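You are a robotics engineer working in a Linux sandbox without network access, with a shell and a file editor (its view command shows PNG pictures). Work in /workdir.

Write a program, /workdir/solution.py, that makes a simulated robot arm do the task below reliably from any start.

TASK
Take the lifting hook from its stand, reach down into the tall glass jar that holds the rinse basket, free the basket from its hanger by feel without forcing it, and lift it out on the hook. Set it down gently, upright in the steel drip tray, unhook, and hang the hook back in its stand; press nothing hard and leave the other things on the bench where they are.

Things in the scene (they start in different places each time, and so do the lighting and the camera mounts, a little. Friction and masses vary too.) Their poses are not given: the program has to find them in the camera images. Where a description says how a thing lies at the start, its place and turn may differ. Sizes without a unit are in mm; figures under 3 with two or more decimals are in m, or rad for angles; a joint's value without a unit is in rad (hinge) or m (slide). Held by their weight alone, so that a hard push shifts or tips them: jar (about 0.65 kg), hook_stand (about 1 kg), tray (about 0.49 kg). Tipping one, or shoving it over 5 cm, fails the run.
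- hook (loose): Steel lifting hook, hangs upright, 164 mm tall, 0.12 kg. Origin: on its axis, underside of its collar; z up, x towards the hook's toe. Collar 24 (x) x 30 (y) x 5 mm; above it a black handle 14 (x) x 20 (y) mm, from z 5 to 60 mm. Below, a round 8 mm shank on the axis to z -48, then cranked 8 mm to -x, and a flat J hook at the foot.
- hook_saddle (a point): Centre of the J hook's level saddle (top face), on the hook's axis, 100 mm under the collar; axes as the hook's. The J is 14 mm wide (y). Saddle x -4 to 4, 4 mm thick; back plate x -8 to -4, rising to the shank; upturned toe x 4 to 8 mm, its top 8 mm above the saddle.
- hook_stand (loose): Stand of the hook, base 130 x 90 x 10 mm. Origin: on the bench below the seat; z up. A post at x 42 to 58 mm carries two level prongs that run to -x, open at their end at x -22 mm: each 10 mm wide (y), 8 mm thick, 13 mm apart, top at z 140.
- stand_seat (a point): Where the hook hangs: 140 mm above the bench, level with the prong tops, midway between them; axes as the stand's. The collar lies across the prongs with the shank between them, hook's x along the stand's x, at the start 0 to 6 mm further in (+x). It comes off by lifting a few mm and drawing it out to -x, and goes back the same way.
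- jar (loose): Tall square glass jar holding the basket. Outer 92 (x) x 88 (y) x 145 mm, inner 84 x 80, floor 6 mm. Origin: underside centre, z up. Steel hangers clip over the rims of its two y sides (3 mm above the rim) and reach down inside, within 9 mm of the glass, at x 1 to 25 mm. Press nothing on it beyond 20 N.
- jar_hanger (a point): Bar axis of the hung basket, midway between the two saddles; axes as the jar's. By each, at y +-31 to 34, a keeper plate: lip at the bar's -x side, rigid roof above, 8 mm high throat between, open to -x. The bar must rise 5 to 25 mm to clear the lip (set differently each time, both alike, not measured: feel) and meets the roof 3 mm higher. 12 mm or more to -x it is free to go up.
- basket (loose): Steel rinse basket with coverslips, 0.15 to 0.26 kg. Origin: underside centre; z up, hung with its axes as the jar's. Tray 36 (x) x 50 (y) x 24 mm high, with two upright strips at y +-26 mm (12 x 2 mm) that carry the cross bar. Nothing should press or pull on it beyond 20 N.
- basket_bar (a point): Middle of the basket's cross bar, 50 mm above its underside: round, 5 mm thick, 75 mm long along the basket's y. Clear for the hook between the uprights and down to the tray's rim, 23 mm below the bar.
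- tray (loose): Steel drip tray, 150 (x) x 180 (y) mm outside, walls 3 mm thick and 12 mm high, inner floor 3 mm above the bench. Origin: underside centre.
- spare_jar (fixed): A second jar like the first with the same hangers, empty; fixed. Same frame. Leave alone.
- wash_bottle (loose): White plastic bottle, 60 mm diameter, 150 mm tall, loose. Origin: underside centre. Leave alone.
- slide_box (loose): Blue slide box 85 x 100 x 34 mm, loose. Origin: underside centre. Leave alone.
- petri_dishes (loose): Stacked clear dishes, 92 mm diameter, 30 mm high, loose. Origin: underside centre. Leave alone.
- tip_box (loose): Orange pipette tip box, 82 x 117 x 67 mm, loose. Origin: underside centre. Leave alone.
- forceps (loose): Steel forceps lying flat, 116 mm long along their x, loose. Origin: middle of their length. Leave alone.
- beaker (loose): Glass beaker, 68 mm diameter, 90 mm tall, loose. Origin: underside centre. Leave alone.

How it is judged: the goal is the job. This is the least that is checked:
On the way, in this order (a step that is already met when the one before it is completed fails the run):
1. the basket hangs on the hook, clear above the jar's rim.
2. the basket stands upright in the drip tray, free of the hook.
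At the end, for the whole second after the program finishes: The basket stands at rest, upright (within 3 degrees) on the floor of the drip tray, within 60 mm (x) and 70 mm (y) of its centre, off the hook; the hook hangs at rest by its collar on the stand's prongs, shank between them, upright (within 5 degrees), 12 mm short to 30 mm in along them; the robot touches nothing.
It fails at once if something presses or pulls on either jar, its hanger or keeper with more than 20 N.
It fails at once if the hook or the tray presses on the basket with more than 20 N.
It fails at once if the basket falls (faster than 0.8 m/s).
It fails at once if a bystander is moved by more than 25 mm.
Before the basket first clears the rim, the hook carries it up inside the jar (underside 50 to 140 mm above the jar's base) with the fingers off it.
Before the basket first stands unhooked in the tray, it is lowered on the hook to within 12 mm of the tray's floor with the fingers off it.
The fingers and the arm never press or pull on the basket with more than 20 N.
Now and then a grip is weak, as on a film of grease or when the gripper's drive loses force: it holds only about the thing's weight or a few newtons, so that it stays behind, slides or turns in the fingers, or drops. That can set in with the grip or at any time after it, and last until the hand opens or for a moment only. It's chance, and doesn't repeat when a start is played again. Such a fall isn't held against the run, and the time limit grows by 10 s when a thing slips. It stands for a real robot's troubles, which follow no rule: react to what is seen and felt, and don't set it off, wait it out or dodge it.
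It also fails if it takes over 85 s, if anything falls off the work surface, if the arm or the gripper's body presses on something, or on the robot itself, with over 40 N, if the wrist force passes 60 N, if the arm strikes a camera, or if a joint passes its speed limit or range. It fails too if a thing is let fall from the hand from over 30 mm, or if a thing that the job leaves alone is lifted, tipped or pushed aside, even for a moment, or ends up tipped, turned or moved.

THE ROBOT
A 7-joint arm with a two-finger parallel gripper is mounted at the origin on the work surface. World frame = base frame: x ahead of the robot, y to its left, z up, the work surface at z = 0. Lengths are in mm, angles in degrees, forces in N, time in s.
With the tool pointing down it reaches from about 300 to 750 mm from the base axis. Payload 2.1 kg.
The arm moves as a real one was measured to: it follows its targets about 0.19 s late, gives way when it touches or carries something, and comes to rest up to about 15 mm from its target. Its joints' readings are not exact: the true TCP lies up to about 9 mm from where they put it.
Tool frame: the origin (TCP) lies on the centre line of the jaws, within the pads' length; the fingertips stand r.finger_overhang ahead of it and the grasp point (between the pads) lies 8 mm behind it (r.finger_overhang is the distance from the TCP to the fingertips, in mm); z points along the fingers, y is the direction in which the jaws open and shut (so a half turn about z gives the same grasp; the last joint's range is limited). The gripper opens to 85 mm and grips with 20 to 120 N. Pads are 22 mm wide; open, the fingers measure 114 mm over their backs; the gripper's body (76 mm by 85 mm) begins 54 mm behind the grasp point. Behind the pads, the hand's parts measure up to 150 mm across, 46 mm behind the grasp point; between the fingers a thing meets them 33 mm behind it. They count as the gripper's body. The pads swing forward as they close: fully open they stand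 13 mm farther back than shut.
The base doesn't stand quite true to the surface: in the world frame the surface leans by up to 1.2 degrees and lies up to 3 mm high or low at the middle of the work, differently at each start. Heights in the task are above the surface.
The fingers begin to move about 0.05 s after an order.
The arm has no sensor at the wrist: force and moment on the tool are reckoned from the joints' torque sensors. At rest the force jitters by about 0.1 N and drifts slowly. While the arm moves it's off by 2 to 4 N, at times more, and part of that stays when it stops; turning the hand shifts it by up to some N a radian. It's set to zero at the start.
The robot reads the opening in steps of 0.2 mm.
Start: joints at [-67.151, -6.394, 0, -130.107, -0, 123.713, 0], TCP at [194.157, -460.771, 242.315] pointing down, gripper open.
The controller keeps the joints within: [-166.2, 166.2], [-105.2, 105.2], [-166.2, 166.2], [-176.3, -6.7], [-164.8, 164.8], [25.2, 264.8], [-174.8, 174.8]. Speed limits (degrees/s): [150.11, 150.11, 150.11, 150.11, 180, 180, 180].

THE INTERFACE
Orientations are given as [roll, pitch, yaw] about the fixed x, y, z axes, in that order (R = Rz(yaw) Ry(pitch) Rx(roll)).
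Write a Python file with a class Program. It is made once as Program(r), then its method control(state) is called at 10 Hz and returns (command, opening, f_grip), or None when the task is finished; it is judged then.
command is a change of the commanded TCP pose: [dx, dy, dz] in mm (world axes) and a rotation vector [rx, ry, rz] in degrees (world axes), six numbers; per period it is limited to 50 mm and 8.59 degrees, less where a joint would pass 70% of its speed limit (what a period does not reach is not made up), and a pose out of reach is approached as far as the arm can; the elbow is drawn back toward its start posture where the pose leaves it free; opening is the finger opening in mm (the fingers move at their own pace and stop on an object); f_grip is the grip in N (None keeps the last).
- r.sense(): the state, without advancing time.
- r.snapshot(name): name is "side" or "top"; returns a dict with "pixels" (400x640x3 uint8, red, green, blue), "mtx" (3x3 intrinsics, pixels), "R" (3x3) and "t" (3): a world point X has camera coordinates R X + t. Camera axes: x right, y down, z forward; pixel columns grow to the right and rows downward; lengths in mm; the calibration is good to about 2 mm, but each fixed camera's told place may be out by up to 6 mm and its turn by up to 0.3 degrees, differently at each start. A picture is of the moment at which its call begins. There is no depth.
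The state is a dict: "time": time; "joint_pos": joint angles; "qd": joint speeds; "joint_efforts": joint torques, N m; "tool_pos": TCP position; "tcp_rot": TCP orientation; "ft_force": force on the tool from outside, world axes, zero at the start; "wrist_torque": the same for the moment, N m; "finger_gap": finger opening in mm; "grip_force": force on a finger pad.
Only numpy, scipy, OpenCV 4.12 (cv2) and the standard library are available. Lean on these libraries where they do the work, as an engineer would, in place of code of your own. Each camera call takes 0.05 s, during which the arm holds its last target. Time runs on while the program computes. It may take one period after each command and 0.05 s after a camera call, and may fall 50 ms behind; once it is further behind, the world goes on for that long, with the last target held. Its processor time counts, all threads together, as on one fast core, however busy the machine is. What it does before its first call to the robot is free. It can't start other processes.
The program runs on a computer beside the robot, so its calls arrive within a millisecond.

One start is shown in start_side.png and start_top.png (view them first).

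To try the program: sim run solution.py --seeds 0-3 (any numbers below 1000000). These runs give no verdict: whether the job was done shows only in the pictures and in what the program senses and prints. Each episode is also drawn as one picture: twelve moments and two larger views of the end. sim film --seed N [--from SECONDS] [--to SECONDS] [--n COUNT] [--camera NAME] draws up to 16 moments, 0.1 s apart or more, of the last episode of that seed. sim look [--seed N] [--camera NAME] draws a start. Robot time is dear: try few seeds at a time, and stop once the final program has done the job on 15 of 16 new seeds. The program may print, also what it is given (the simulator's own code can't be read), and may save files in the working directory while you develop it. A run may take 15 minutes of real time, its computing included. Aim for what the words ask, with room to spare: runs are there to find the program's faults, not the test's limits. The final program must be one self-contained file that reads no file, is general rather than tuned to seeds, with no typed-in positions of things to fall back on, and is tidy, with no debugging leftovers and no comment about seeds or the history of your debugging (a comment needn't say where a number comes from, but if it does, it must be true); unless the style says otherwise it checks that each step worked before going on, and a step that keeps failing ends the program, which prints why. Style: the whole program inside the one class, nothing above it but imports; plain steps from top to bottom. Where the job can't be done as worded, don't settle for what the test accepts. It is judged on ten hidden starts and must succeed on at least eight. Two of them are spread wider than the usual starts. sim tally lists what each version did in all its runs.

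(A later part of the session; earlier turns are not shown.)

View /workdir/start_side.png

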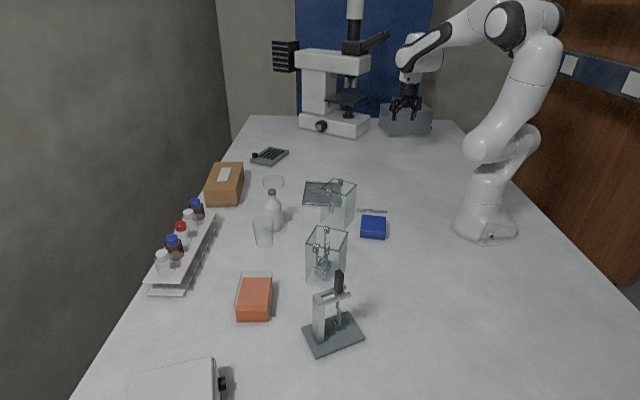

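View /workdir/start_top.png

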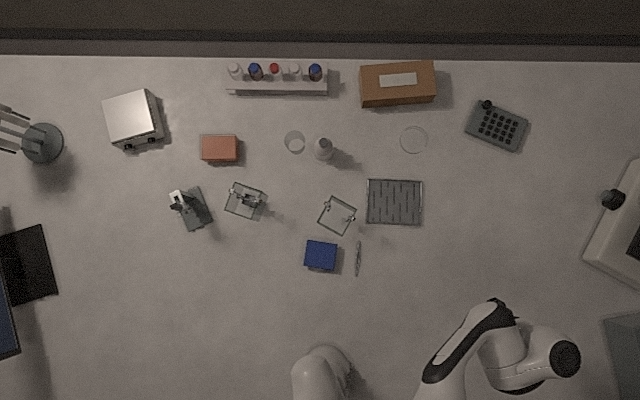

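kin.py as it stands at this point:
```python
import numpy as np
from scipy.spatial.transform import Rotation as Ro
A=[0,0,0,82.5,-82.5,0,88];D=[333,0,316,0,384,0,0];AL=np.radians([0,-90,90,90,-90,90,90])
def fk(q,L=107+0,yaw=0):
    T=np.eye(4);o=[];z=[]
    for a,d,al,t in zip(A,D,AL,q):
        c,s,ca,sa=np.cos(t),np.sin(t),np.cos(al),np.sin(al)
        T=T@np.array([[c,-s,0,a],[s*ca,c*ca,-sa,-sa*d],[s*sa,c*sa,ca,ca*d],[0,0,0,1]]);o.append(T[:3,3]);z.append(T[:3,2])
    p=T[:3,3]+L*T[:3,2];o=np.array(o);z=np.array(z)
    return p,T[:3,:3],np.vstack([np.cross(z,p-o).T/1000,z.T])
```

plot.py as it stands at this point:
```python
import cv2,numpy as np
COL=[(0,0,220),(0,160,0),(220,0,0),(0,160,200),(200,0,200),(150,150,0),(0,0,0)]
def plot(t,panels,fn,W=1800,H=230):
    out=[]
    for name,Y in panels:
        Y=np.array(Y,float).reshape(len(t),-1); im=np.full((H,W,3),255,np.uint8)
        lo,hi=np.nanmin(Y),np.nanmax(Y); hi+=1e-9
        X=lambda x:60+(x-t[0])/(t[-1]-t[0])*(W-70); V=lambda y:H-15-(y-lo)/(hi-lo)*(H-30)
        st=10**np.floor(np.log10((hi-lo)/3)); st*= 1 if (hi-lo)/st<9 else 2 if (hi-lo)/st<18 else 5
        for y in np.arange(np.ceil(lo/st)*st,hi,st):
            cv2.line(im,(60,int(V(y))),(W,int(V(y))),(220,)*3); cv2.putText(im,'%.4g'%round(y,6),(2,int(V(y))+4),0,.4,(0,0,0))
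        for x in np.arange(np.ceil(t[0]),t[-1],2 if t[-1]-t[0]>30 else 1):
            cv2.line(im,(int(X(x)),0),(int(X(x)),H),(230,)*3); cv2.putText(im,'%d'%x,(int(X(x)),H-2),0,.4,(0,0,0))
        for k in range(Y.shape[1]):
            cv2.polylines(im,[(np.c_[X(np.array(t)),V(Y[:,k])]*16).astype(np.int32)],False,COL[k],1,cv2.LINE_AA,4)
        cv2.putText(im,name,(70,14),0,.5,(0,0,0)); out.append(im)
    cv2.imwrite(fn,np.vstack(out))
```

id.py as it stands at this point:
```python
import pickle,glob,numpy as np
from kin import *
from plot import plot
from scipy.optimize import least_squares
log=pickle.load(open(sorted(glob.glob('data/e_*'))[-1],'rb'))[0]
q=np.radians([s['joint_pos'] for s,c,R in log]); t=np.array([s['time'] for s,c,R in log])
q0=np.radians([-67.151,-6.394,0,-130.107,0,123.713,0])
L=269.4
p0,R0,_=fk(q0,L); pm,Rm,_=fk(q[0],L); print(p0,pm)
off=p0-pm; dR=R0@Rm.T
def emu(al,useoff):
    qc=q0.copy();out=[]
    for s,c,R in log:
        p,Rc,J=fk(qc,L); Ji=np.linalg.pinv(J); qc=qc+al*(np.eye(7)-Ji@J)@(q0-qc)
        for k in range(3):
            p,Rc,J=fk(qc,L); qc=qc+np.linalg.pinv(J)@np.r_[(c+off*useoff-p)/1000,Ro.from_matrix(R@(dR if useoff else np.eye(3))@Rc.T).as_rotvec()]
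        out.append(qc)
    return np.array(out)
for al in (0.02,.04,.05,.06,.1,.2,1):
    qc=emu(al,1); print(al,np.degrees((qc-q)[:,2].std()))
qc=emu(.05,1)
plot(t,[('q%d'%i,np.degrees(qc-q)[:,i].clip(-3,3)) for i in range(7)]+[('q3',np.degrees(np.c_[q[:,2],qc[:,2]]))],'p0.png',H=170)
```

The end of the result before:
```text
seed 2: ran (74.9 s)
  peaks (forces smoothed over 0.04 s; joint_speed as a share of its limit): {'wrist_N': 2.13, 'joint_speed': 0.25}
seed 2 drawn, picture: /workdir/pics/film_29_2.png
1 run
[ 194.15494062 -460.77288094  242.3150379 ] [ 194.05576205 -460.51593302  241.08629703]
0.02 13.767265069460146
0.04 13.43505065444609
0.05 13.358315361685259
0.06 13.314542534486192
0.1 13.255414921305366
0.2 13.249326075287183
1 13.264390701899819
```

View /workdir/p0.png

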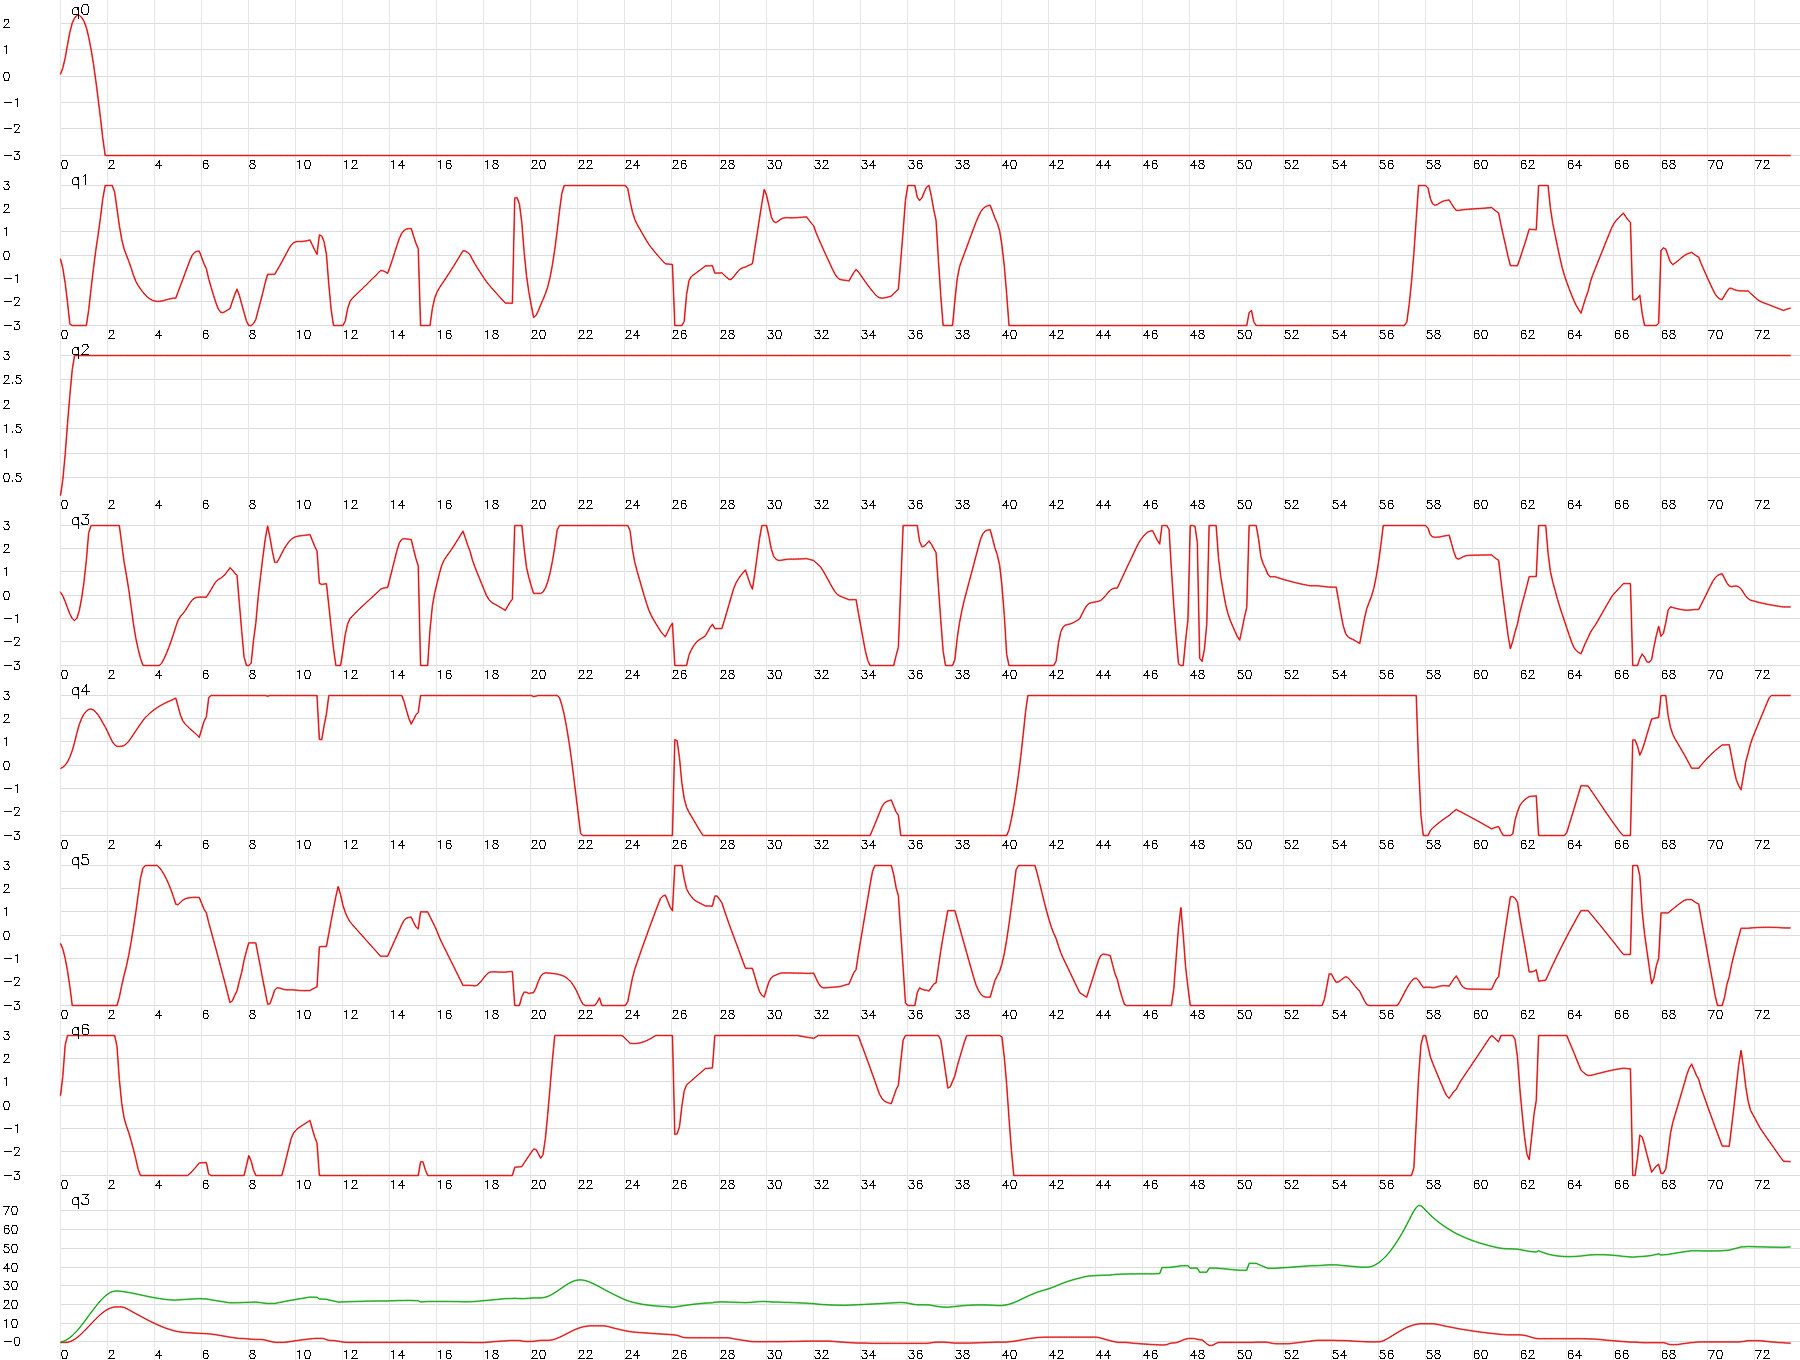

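```bash
cd /workdir; cat > id.py <<'E'
import pickle,glob,numpy as np
from kin import *
from plot import plot
np.set_printoptions(precision=3,suppress=True,linewidth=150)
log=pickle.load(open(sorted(glob.glob('data/e_*'))[-1],'rb'))[0]
q=np.radians([s['joint_pos'] for s,c,R in log]); t=np.array([s['time'] for s,c,R in log])
q0=np.radians([-67.151,-6.394,0,-130.107,0,123.713,0])
L=269.4
p0,R0,_=fk(q0,L); pm,Rm,_=fk(q[0],L)
off=p0-pm; dR=R0@Rm.T
def emu(al,useoff,norm):
    qc=q0.copy();out=[]
    for s,c,R in log:
        p,Rc,J=fk(qc,L); N=np.eye(7)-np.linalg.pinv(J)@J; qc=qc-al*N[:,2]*qc[2]/(N[2,2] if norm else 1)
        for k in range(3):
            p,Rc,J=fk(qc,L); qc=qc+np.linalg.pinv(J)@np.r_[(c+off*useoff-p)/1000,Ro.from_matrix((dR if 0 else np.eye(3))@R@(Rm.T@R0 if useoff else np.eye(3))@Rc.T).as_rotvec()]
        out.append(qc)
    return np.array(out)
for norm in (0,1):
  for al in (0.03,.04,.05,.06,.08,.1,.12,.15):
    qc=emu(al,1,norm); print(norm,al,np.degrees((qc[:-2]-q[2:])[:,2].std()))
for uo in (0,1):
  qc=emu(.1,uo,0)
  Kq=np.array([40,30,50,25,35,25,10.]);Kx=np.array([400,400,400,15,15,15.])
  # average over one period: command k acts between t[k] and t[k+1]
  rows=[[] for i in range(7)]
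  v=np.diff(q,axis=0)/.1
  for k in range(3,len(q)-3):
    qm=(q[k]+q[k+1])/2; J=fk(qm,L)[2]; Jf=fk(qm,107)[2]; e=qc[k]-qm; ep=qc[k-1]-qc[k]; a=(v[k+1]-v[k-1])/.2
    for i in range(7):
        if np.all(v[k-1:k+2,i]>.004) or np.all(v[k-1:k+2,i]<-.004):
          if np.abs(v[k]).max()<.15 and np.abs(a).max()<.15:
            rows[i].append([e[i],(Jf[:3].T@Jf[:3]@e)[i],(J[3:].T@J[3:]@e)[i],v[k,i],(Jf[:3].T@Jf[:3]@v[k])[i],(J[3:].T@J[3:]@v[k])[i],np.sign(v[k,i]),1,(J[:3].T@J[:3]@e)[i],(J[:3].T@J[:3]@v[k])[i],J[2,i]])
  for nm,(a,b) in (('flange',(1,4)),('tcp',(8,9))):
   print(uo,nm)
   for i in range(7):
    R=np.array(rows[i]); y=Kq[i]*R[:,0]+400*R[:,a]+15*R[:,2]
    X=R[:,[3,b,5,6,7,10]]; B=np.linalg.lstsq(X,y,rcond=None)[0]; print(i,len(R),B,(y-X@B).std().round(3))
E
python3 id.py
```

```text
0 0.03 1.7603935381347997
0 0.04 1.1983181408531491
0 0.05 0.7628146746320766
0 0.06 0.5042268313343343
0 0.08 0.680680943618378
0 0.1 1.0876807025842135
0 0.12 1.431971377355752
0 0.15 1.8266654590565445
1 0.03 0.4038262099785414
1 0.04 0.7673141954604943
1 0.05 1.2061167877475751
1 0.06 1.554683437172484
1 0.08 2.0489988243974704
1 0.1 2.3755592072946836
1 0.12 2.6042347941714215
1 0.15 2.839205749771132
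0 flange
0 167 [28.433 35.918  4.321  0.997 -0.043  0.   ] 0.414
1 158 [ 6.596 78.047  2.359  1.203  0.305  3.277] 0.275
2 191 [26.086 47.413 -2.129  0.986 -0.291 26.971] 0.349
3 185 [ 8.593 72.992  4.199  0.764  4.266 -7.822] 0.183
4 67 [  6.663 160.559   5.591   0.772   0.201 -12.401] 0.124
5 134 [ 2.8   37.626  6.032  0.714  0.964 -8.992] 0.119
6 96 [ 2.362 -0.     3.675  0.302 -0.036 -0.   ] 0.031
0 tcp
0 167 [18.066 48.614 -1.198  0.853  0.511  0.   ] 0.462
1 158 [ 3.067 85.141  3.256  1.009  0.566  3.522] 0.266
2 191 [ 24.997  81.445 -11.256   0.919  -0.258   7.934] 0.609
3 185 [ 16.525  28.985  15.086   0.742  10.879 -21.893] 0.286
4 67 [  2.364 128.426   9.99    0.929   0.218 -15.922] 0.116
5 134 [  6.064 149.232  -4.245   1.001   0.674  -5.576] 0.215
6 96 [ 2.362 -0.     3.675  0.302 -0.036 -0.   ] 0.031
1 flange
0 167 [28.325 36.289  4.3    1.    -0.     0.   ] 0.414
1 158 [ 6.78  77.939  2.505  1.192  0.077  3.381] 0.274
2 191 [26.026 47.627 -2.059  0.984 -0.262 25.556] 0.346
3 185 [ 8.729 72.067  4.256  0.764  4.315 -7.29 ] 0.185
4 67 [  6.784 157.386   5.415   0.77    0.094 -11.878] 0.12
5 134 [ 3.397 46.445  5.465  0.717  0.756 -6.817] 0.1
6 96 [ 2.335 -0.     3.637  0.302 -0.021 -0.   ] 0.031
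1 tcp
0 167 [17.919 48.572 -1.142  0.857  0.475  0.   ] 0.458
1 158 [ 3.179 85.     3.439  1.     0.362  3.678] 0.265
2 191 [ 25.102  81.298 -11.127   0.918  -0.303   5.736] 0.604
3 185 [ 16.985  26.521  15.625   0.741  11.218 -21.952] 0.285
4 67 [  2.591 126.907   9.731   0.927   0.088 -15.188] 0.112
5 134 [  6.583 152.843  -4.731   1.003   0.428  -2.848] 0.197
6 96 [ 2.335 -0.     3.637  0.302 -0.021 -0.   ] 0.031
```

```bash
cd /workdir; cat > id2.py <<'E'
import pickle,glob,numpy as np
from kin import *
from plot import plot
np.set_printoptions(precision=3,suppress=True,linewidth=170)
log=pickle.load(open(sorted(glob.glob('data/e_*'))[-1],'rb'))[0]
g=lambda k:np.array([s[k] for s,c,R in log])
q=np.radians(g('joint_pos')); t=g('time'); E=g('joint_efforts'); W=np.c_[g('ft_force'),g('wrist_torque')]; qd=np.radians(g('qd'))
q0=np.radians([-67.151,-6.394,0,-130.107,0,123.713,0])
L=269.4
p0,R0,_=fk(q0,L); pm,Rm,_=fk(q[0],L); off=p0-pm
def frames(q):
    T=np.eye(4);o=[]
    for a,d,al,t in zip(A,D,AL,q):
        c,s,ca,sa=np.cos(t),np.sin(t),np.cos(al),np.sin(al)
        T=T@np.array([[c,-s,0,a],[s*ca,c*ca,-sa,-sa*d],[s*sa,c*sa,ca,ca*d],[0,0,0,1]]);o.append(T)
    return np.array(o)
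def greg(q):
    F=frames(q);Y=np.zeros((7,21))
    for i in range(7):
        for l in range(i,7):
            for a in range(3): Y[i,3*l+a]=np.cross(F[i,:3,2],F[l,:3,a])[2]
    return Y
def emu(al,norm):
    qc=q0.copy();out=[]
    for s,c,R in log:
        p,Rc,J=fk(qc,L); N=np.eye(7)-np.linalg.pinv(J)@J; qc=qc-al*N[:,2]*qc[2]/(N[2,2]**norm)
        for k in range(2):
            p,Rc,J=fk(qc,L); qc=qc+np.linalg.pinv(J)@np.r_[(c+off-p)/1000,Ro.from_matrix(R@Rm.T@R0@Rc.T).as_rotvec()]
        out.append(qc)
    return np.array(out)
if __name__=='__main__':
  G=[greg(x) for x in q]; Js=[fk(x,L)[2] for x in q]; Jf=[fk(x,107)[2] for x in q]
  for al,norm in ((.03,1),(.065,0)):
    qc=emu(al,norm); v=np.gradient(q,axis=0)/.1
    for i in range(7):
        X=[];y=[]
        for k in range(30,len(q)-2):
            if np.abs(qc[k-1]-qc[k-2]).max()>.012 or np.abs(qc[k-2]-qc[k-3]).max()>.012: continue
            e=qc[k-1]-q[k];J=Js[k];F=Jf[k];dc=qc[k-1]-qc[k-2]
            tri=lambda e:[e[i],(F[:3].T@F[:3]@e)[i],(J[3:].T@J[3:]@e)[i]]
            X.append(np.r_[tri(e),(J[:3].T@J[:3]@e)[i],tri(v[k]),tri(dc),(J[:3].T@W[k,:3])[i],(J[3:].T@W[k,3:])[i],1,G[k][i]]);y.append(E[k,i])
        X=np.array(X);y=np.array(y);B=np.linalg.lstsq(X,y,rcond=1e-9)[0];print(i,len(y),B[:13],(y-X@B).std().round(3))
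E
python3 id2.py
```

```text
0 523 [  19.618  483.205   17.879  -17.739    2.262  -50.209   -2.012   77.578 -559.729  -22.13    -0.908   -0.66    -0.029] 0.182
1 523 [  39.174  299.674   10.11    57.981   -9.444  -23.099   -0.46   -16.141 -291.172   -9.41    -1.242   -3.399    8.558] 0.095
2 523 [  23.549  402.595   13.429   24.17     0.798  -37.782   -2.211  113.86  -530.197   -3.528   -0.75     0.362   -0.461] 0.182
3 523 [  28.108  475.166   20.883  -79.862   -6.587  -35.524   -3.061   -2.939 -303.599    2.221   -0.045    4.899  -58.138] 0.076
4 523 [ 30.911 485.779  21.762 -50.82   -3.015 -26.165  -2.955 -15.819 -80.224 -20.661  -0.251  -0.004  -0.99 ] 0.057
5 523 [  23.286  327.513   15.989   27.771   -1.968  -30.905   -2.232  -18.95  -330.479   -5.371   -0.227   -0.02     9.475] 0.046
6 523 [10.494 -0.    13.833  0.    -1.121 -0.    -1.959 -9.83  -0.    -5.208 -0.    -0.946  0.048] 0.045
0 523 [  16.136  488.356   19.203  -17.56     2.736  -50.38    -2.238   66.567 -536.515  -23.824   -0.736    0.262   -0.041] 0.183
1 523 [  39.308  297.059   10.054   60.389   -9.442  -23.08    -0.467  -16.189 -290.875   -9.41    -1.242   -3.398    8.597] 0.095
2 523 [  28.952  402.857   12.052   22.879   -0.838  -36.476   -1.767  106.505 -531.392   -2.479   -0.791    0.1     -0.405] 0.171
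3 523 [  28.036  474.083   20.782  -78.53    -6.59   -35.498   -3.067   -2.986 -303.191    2.173   -0.045    4.898  -57.507] 0.076
4 523 [  29.843  470.74    22.696  -36.1     -2.839  -33.453   -3.174  -13.774 -102.208  -23.276   -0.233    0.065   -0.87 ] 0.056
5 523 [  23.311  328.693   15.973   27.448   -1.971  -31.046   -2.227  -18.946 -330.703   -5.405   -0.227   -0.02     9.293] 0.046
6 523 [ 10.546   0.     13.648   0.     -1.137  -0.     -1.949 -10.1    -0.     -4.664   0.     -0.97    0.05 ] 0.045
```

```bash
cd /workdir; cat > id3.py <<'E'
from id2 import *
import id2
Kq=np.array([40,30,50,25,35,25,10.]);Kx=np.array([400,400,400,15,15,15.]);Dq=np.array([4,6,5,5,3,2,1.]);Dx=np.array([37,37,37,2,2,2.])
v=np.diff(q,axis=0)/.1
for al,norm in ((.03,1),(.027,1),(.065,0),(.06,.2)):
  qc=emu(al,norm); print(al,norm)
  rows=[[] for i in range(7)];T=[]
  for k in range(3,len(q)-3):
    qm=(q[k]+q[k+1])/2; J=fk(qm,107)[2]; K=np.diag(Kq)+J.T@(Kx[:,None]*J); Dm=np.diag(Dq)+J.T@(Dx[:,None]*J); a=(v[k+1]-v[k-1])/.2
    y=K@(qc[k]-qm)-Dm@v[k]; d1=K@(qc[k]-qc[k-1]); d2=K@(qc[k-1]-qc[k-2]); T.append(y-.8*d1-.1*d2)
    for i in range(7):
        if np.all(v[k-1:k+2,i]>.002) or np.all(v[k-1:k+2,i]<-.002):
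          if np.abs(v[k]).max()<.15 and np.abs(a).max()<.15:
            rows[i].append([y[i],d1[i],d2[i],v[k,i],np.sign(v[k,i]),1,(J[:3].T@J[:3]@a)[i]])
  for i in range(7):
    R=np.array(rows[i]); y=R[:,0];X=R[:,1:]; B=np.linalg.lstsq(X,y,rcond=None)[0]; print(i,len(R),B,(y-X@B).std().round(3))
  if al==.03: T=np.array(T); plot(t[3:-3],[('q%d'%i,np.c_[T[:,i].clip(-2,2),(v[3:-2,i]*10).clip(-.5,.5)]) for i in range(7)],'p0.png',H=190)
E
python3 id3.py
```

View /workdir/p0.png

```text
0.03 1
0 171 [ 1.124  0.709 -9.226  0.663 -0.392 -2.065] 0.254
1 174 [ 0.716  0.544 -1.418  1.091 -1.745  9.425] 0.256
2 203 [  0.759   1.225 -18.706   0.661   0.225   6.84 ] 0.365
3 204 [0.808 0.34  0.88  0.713 0.886 4.979] 0.08
4 75 [ 0.673 -0.885  7.796  0.783  0.199 -2.889] 0.096
5 142 [ 1.063  0.064  0.036  0.74   0.165 -0.278] 0.078
6 109 [ 1.01   0.097  0.568  0.317 -0.039 -0.   ] 0.017
0.027 1
0 171 [  1.224   0.99  -15.449   0.549  -0.547  -5.883] 0.376
1 174 [ 0.717  0.543 -1.441  1.092 -1.745  9.379] 0.254
2 203 [  0.72    1.555 -27.017   0.622   0.419   8.326] 0.532
3 204 [0.805 0.344 0.831 0.714 0.887 5.03 ] 0.082
4 75 [ 0.548 -1.604 11.985  0.784  0.222 -5.872] 0.139
5 142 [ 1.063  0.064  0.037  0.741  0.165 -0.199] 0.078
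6 109 [ 1.029  0.048  0.65   0.321 -0.045 -0.   ] 0.025
0.065 0
0 171 [  1.259   0.793 -10.706   0.674  -0.339  -3.005] 0.304
1 174 [ 0.716  0.543 -1.402  1.09  -1.746  9.417] 0.256
2 203 [  0.599   1.092 -18.624   0.793   0.18    8.481] 0.382
3 204 [0.807 0.341 0.868 0.713 0.886 4.992] 0.08
4 75 [ 0.671 -0.749  7.24   0.766  0.219 -2.47 ] 0.088
5 142 [ 1.062  0.065  0.034  0.74   0.165 -0.251] 0.079
6 109 [ 1.008  0.051  0.698  0.316 -0.042 -0.   ] 0.018
0.06 0.2
0 171 [ 1.159  0.551 -5.101  0.742 -0.26   0.064] 0.231
1 174 [ 0.716  0.544 -1.399  1.09  -1.745  9.438] 0.256
2 203 [  0.651   0.872 -12.055   0.79    0.078   7.226] 0.262
3 204 [0.809 0.339 0.89  0.713 0.886 4.962] 0.08
4 75 [ 0.759 -0.305  4.621  0.768  0.197 -1.214] 0.065
5 142 [ 1.062  0.065  0.036  0.74   0.165 -0.291] 0.079
6 109 [ 0.994  0.102  0.595  0.313 -0.038 -0.   ] 0.013
```

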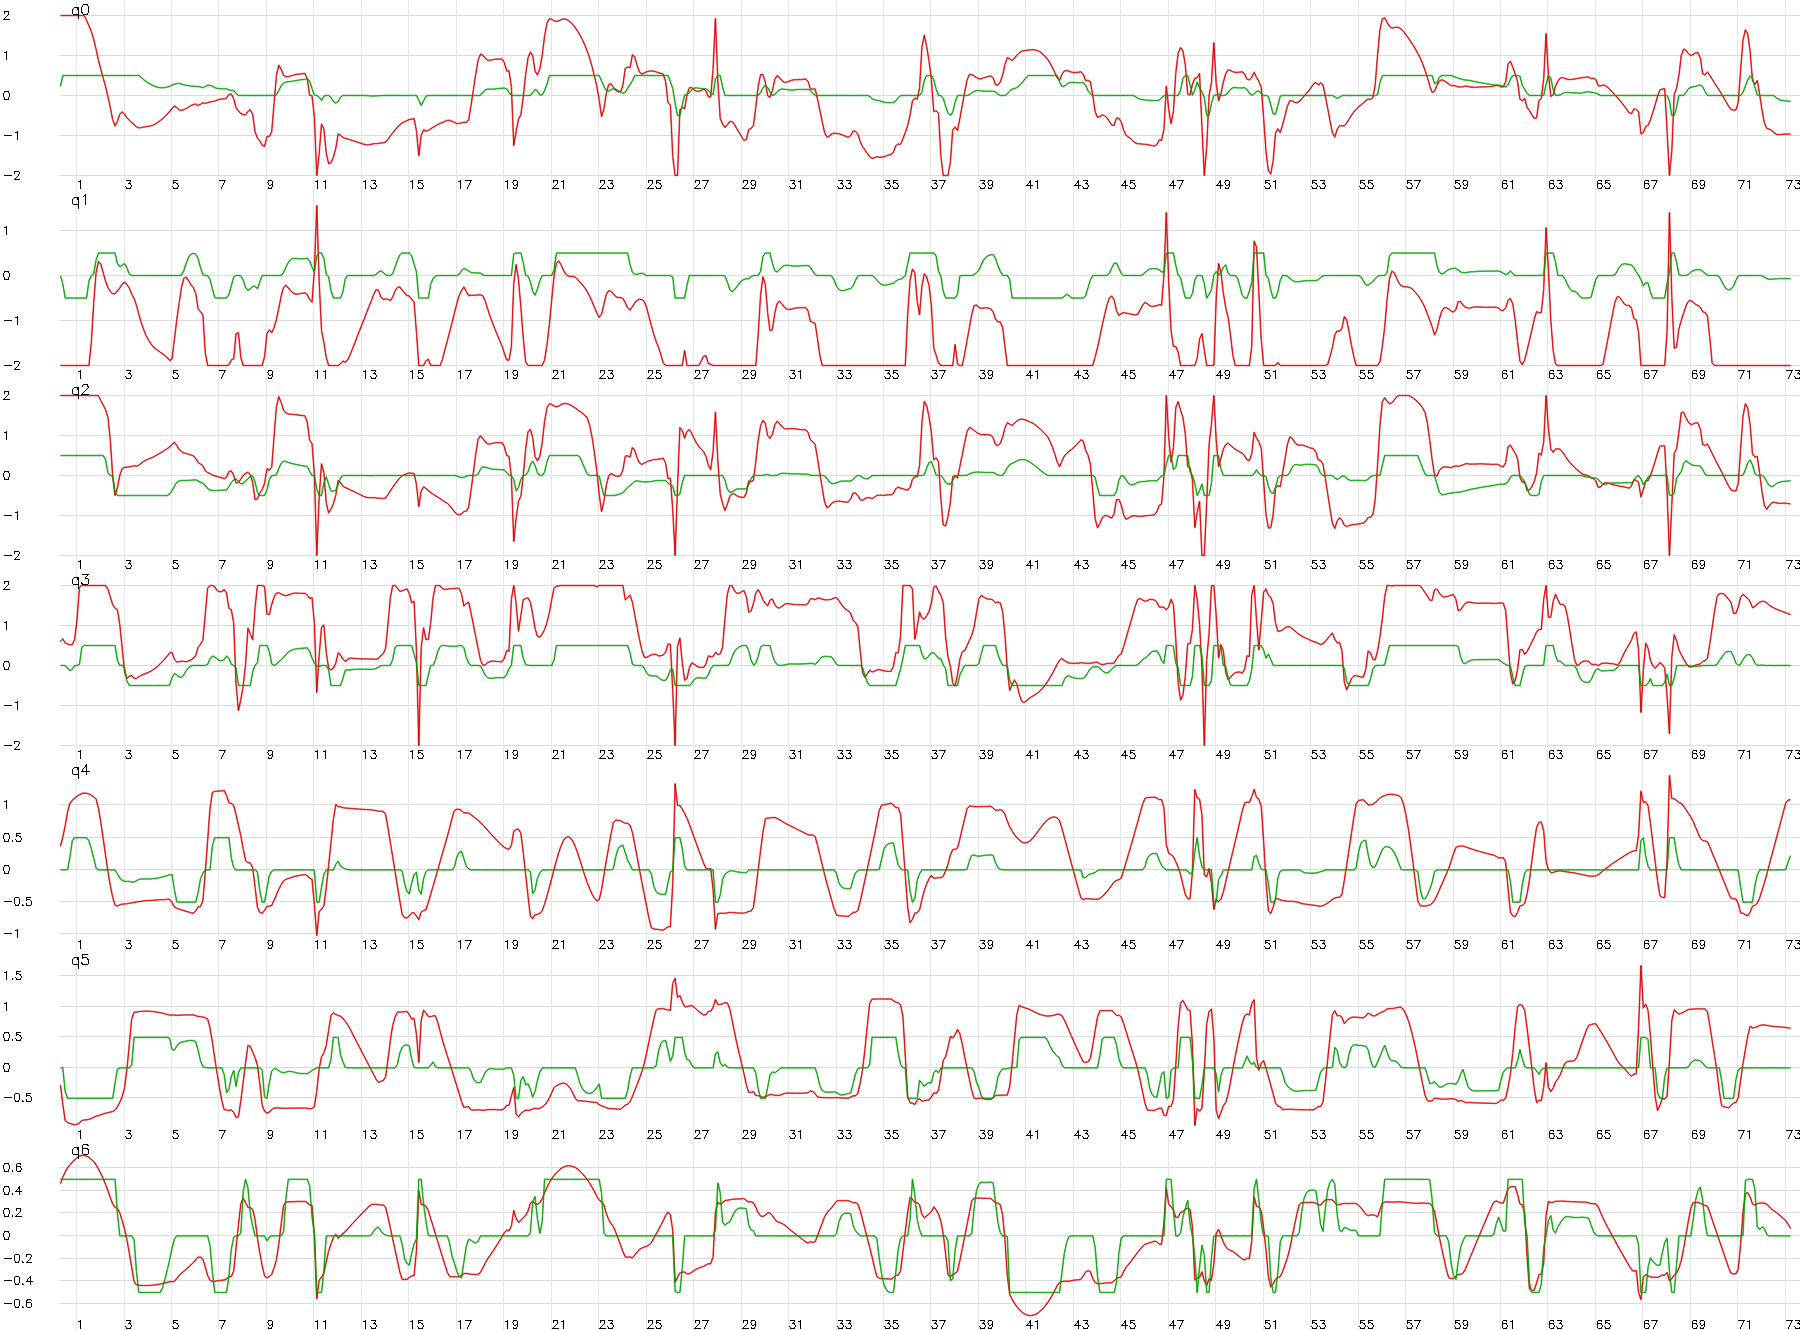

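```bash
cd /workdir; cat > armsim.py <<'E'
"""Offline copy of the identified arm, for servo design only."""
import numpy as np
from kin import *
from id2 import frames
Kq=np.array([40,30,50,25,35,25,10.]);Kx=np.array([400,400,400,15,15,15.]);Dq=np.array([4,6,5,5,3,2,1.]);Dx=np.array([37,37,37,2,2,2.])
MS=[4.97,.65,3.23,3.59,1.23,1.67,1.8];CM=np.array([[0,0,-50],[0,-29,3],[28,39,-66],[-53,104,27],[-12,41,-38],[60,-14,-10],[5,0,130]])
def mass(q):
    F=frames(q);M=np.diag([.2,.2,.2,.2,.08,.08,.08])
    for l in range(7):
        c=F[l,:3,:3]@CM[l]+F[l,:3,3];Jv=np.zeros((3,7));Jv[:,:l+1]=np.cross(F[:l+1,:3,2],c-F[:l+1,:3,3]).T/1000
        Jw=np.zeros((3,7));Jw[:,:l+1]=F[:l+1,:3,2].T;M+=MS[l]*Jv.T@Jv+.004*MS[l]*Jw.T@Jw
    return M
class Arm:
    finger_overhang=11
    def __init__(s,f=(1.0,1.15,.9,.78,.77,.74,.32)):
        s.q=np.radians([-67.151,-6.394,0,-130.107,0,123.713,0]);s.v=np.zeros(7);s.qc=s.q.copy();s.h=[s.qc]*3;s.t=0;s.f=np.array(f);s.fr=np.zeros(7);s.ext=lambda p,v:np.zeros(3);s.F=np.zeros(3);s.load=2.5
    def sense(s):
        p,R,J=fk(s.q,269.4);return dict(time=s.t,joint_pos=np.degrees(s.q),tool_pos=p,tcp_rot=Ro.from_matrix(R).as_euler('xyz',degrees=True),ft_force=s.F.copy(),finger_gap=14.,grip_force=50.)
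    def step(s,c):
        p,R,J=fk(s.qc,269.4);p=p+c[:3];R=Ro.from_rotvec(c[3:],degrees=True).as_matrix()@R
        N=np.eye(7)-np.linalg.pinv(J)@J;qc=s.qc-.075*N[:,2]*s.qc[2]
        for k in range(3):
            pp,Rc,J=fk(qc,269.4);qc=qc+np.linalg.pinv(J)@np.r_[(p-pp)/1000,Ro.from_matrix(R@Rc.T).as_rotvec()]
        s.qc=qc;s.h=s.h[1:]+[qc];M=mass(s.q);dt=.004
        for n in range(25):
            a=(n+.5)/25-.55; u=s.h[1]+(s.h[2]-s.h[1])*a if a>0 else s.h[1]+(s.h[1]-s.h[0])*a
            if n%5==0:
                J=fk(s.q,107)[2];K=np.diag(Kq)+J.T@(Kx[:,None]*J);D=np.diag(Dq+.5)+J.T@(Dx[:,None]*J);Ai=np.linalg.inv(M+dt*D)
            pt,_,Jt=fk(s.q,269.4+130);s.F=s.ext(pt,Jt[:3]@s.v)
            v=Ai@(M@s.v+dt*(K@(u-s.q)+Jt[:3].T@(s.F-[0,0,s.load])+s.fr))
            for it in range(4):
                for i in range(7):
                    nf=min(max(s.fr[i]-v[i]/(Ai[i,i]*dt),-s.f[i]),s.f[i]);v+=Ai[:,i]*dt*(nf-s.fr[i]);s.fr[i]=nf
            s.v=v;s.q=s.q+dt*v
        s.t+=.1
E
cat > servo.py <<'E'
import numpy as np, pickle, time
from scipy.spatial.transform import Rotation
class Program:
    DH = ((0, 333, 0), (0, 0, -90), (0, 316, 90), (82.5, 0, 90), (-82.5, 384, -90), (0, 0, 90), (88, 107, 90))
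    JOINT_STIFFNESS = np.array([40, 30, 50, 25, 35, 25, 10.])
    FLANGE_STIFFNESS = np.array([400, 400, 400, 15, 15, 15.])
    FRICTION = np.array([1.0, 1.15, 0.85, 0.75, 0.75, 0.72, 0.3])*.92
    GI=.2; GS=.3; DS=.15; DB=.15
    def __init__(self,r):
        self.r=r; self.state=r.sense(); self.log=[]
        self.tip=np.array([0,0,130.])
        self.pos,self.rot=self.measured()
        self.sent=(self.state['tool_pos'].copy(),self.rot)
        self.history=[(self.pos,self.rot)]*6
        self.drag=np.zeros(7); self.trim=np.zeros(6); self.g=self.run()
    def measured(self):
        rot=Rotation.from_euler('xyz',self.state['tcp_rot'],degrees=True)
        return self.state['tool_pos']+rot.apply(self.tip),rot
    def jacobian(self, point):
        T,axes,origins=np.eye(4),[],[]
        for (a,d,alpha),q in zip(self.DH,np.radians(self.state['joint_pos'])):
            c,s,ca,sa=np.cos(q),np.sin(q),np.cos(np.radians(alpha)),np.sin(np.radians(alpha))
            T=T@[[c,-s,0,a],[s*ca,c*ca,-sa,-sa*d],[s*sa,c*sa,ca,ca*d],[0,0,0,1]]
            axes.append(T[:3,2]); origins.append(T[:3,3])
        return [np.vstack([np.cross(axes,p-np.array(origins)).T/1000,np.transpose(axes)]) for p in (point,T[:3,3])]
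    @staticmethod
    def twist(a,b):
        return np.r_[(a[0]-b[0])/1000,(a[1]*b[1].inv()).as_rotvec()]
    def step(self,pos,rot,soft=None):
        now=self.measured()
        J,Jf=self.jacobian(now[0])
        K=np.diag(self.JOINT_STIFFNESS)+Jf.T@(self.FLANGE_STIFFNESS[:,None]*Jf)
        err=sum(w*self.twist(h,now) for w,h in zip((.05,.5,.3,.1,.05),self.history[::-1]))
        self.lag=err[:3]*1000; self.err=err.copy()
        motion=self.twist((pos,rot),self.history[-1])
        if soft is not None: err[:3]-=soft*(err[:3]@soft)
        speed=np.linalg.norm(motion[:3])*1e4
        Ji=np.linalg.pinv(J*[1,1,.01,1,1,1,1]); lever=np.linalg.norm(J[:3],axis=0)*1000+100
        e=Ji@err*lever
        want=Ji@motion*lever+self.GS*(e-np.clip(e,-self.DB,self.DB))
        want[2]=want[0]
        self.drag=np.clip(self.drag+want/self.DS,-1,1)
        self.trim+=self.GI*err/(1+(speed/60)**2)
        off=J@np.linalg.solve(K,self.FRICTION*self.drag)+self.trim
        R=Rotation.from_rotvec(off[3:])*rot
        target=(pos+off[:3]*1000-R.apply(self.tip),R)
        d=self.twist(target,self.sent); self.sent=target
        self.pos,self.rot=pos,rot; self.history=self.history[1:]+[(pos,rot)]
        self.log.append((self.state,now[0],self.err,self.drag.copy(),self.trim.copy()))
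        yield np.r_[d[:3]*1000,np.degrees(d[3:])]
    def move(self,pos,rot,T,smooth=True,soft=None):
        n=int(round(T*10));p0,r0=self.pos,self.rot;turn=(rot*r0.inv()).as_rotvec()
        for a in np.arange(1,n+1)/n:
            if smooth:a=a*a*(3-2*a)
            yield from self.step(p0+a*(np.array(pos)-p0),Rotation.from_rotvec(a*turn)*r0,soft)
    def run(s):
        E=lambda y:Rotation.from_euler('xyz',[180,0,y],degrees=True)
        yield from s.move([480,-100,250],E(-90),2)
        for c,yaw in (([470,300,250],-60),([600,-50,200],-110),([430,50,200],-70)):
            yield from s.move(c,E(yaw),2)
            yield from s.move(c,E(yaw),.6)
            R=Rotation.from_euler('z',yaw+90,degrees=True)
            for d,T,sm in (([0,0,-40],1,1),([0,20,0],.6,1),([0,12,0],1.2,0),([0,-32,0],.8,1),([-15,0,0],1.5,0),([30,0,0],.8,1),([0,0,-15],1.5,0),([-20,0,3],.7,1),([0,0,-20],.7,1),([20,0,0],2,0),([0,0,25],2.5,0),([-20,0,0],1.5,0),([0,0,50],1.2,1)):
                d=R.apply(d)
                yield from s.move(s.pos+d,s.rot,T,sm,None if sm else d/np.linalg.norm(d))
                yield from s.move(s.pos,s.rot,.2)
        if hasattr(s.r,'snapshot'): pickle.dump(s.log,open('data/s_%d.pkl'%(time.time()*1000),'wb'))
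    def control(s,st):
        s.state=st;c=next(s.g,None)
        return None if c is None else (c,14,60)
E
cat > t1.py <<'E'
import sys,numpy as np,pickle,glob
from plot import plot
def show(log):
    t=np.array([l[0]['time'] for l in log]);P=np.array([l[1] for l in log]);e=np.array([l[2] for l in log])
    plot(t,[('v',(np.gradient(P,axis=0)*10).clip(-25,25)),('err',(e[:,:3]*1000).clip(-4,4)),('rot',np.degrees(e[:,3:]).clip(-1,1)),('drag',[l[3] for l in log]),('trim',[l[4][:3]*1000 for l in log]),('F',[l[0]['ft_force'] for l in log])],'p0.png')
    m=np.linalg.norm(np.gradient(P,axis=0)*10,axis=1)<25
    print(np.sqrt((e[m,:3]**2).mean(0))*1000,np.percentile(np.abs(e[m,:3]),98,axis=0)*1000)
if sys.argv[1]=='real': show(pickle.load(open(sorted(glob.glob('data/s_*'))[-1],'rb')))
else:
    from armsim import Arm
    from servo import Program
    for a in sys.argv[2:]: k,v=a.split('=');setattr(Program,k,float(v))
    A=Arm();[A.step(np.zeros(6)) for i in range(5)];P=Program(A)
    while (c:=P.control(A.sense())) is not None: A.step(c[0])
    show(P.log)
E
export OMP_NUM_THREADS=1; (python3 t1.py off DS=.4 | sed 's/^/DS.4 /' & python3 t1.py off GI=.1| sed 's/^/GI.1 /' & python3 t1.py off GS=.1| sed 's/^/GS.1 /'; wait); time python3 t1.py off
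```

View /workdir/p0.png

```text
GS.1 [0.969 1.408 0.597] [2.567 4.216 1.624]
GI.1 [0.908 1.297 0.522] [2.193 3.836 1.279]
DS.4 [0.952 1.338 0.573] [2.597 4.28  1.607]
[0.968 1.263 0.561] [2.47  4.255 1.574]

real	0m7.373s
user	0m7.200s
sys	0m0.112s
```

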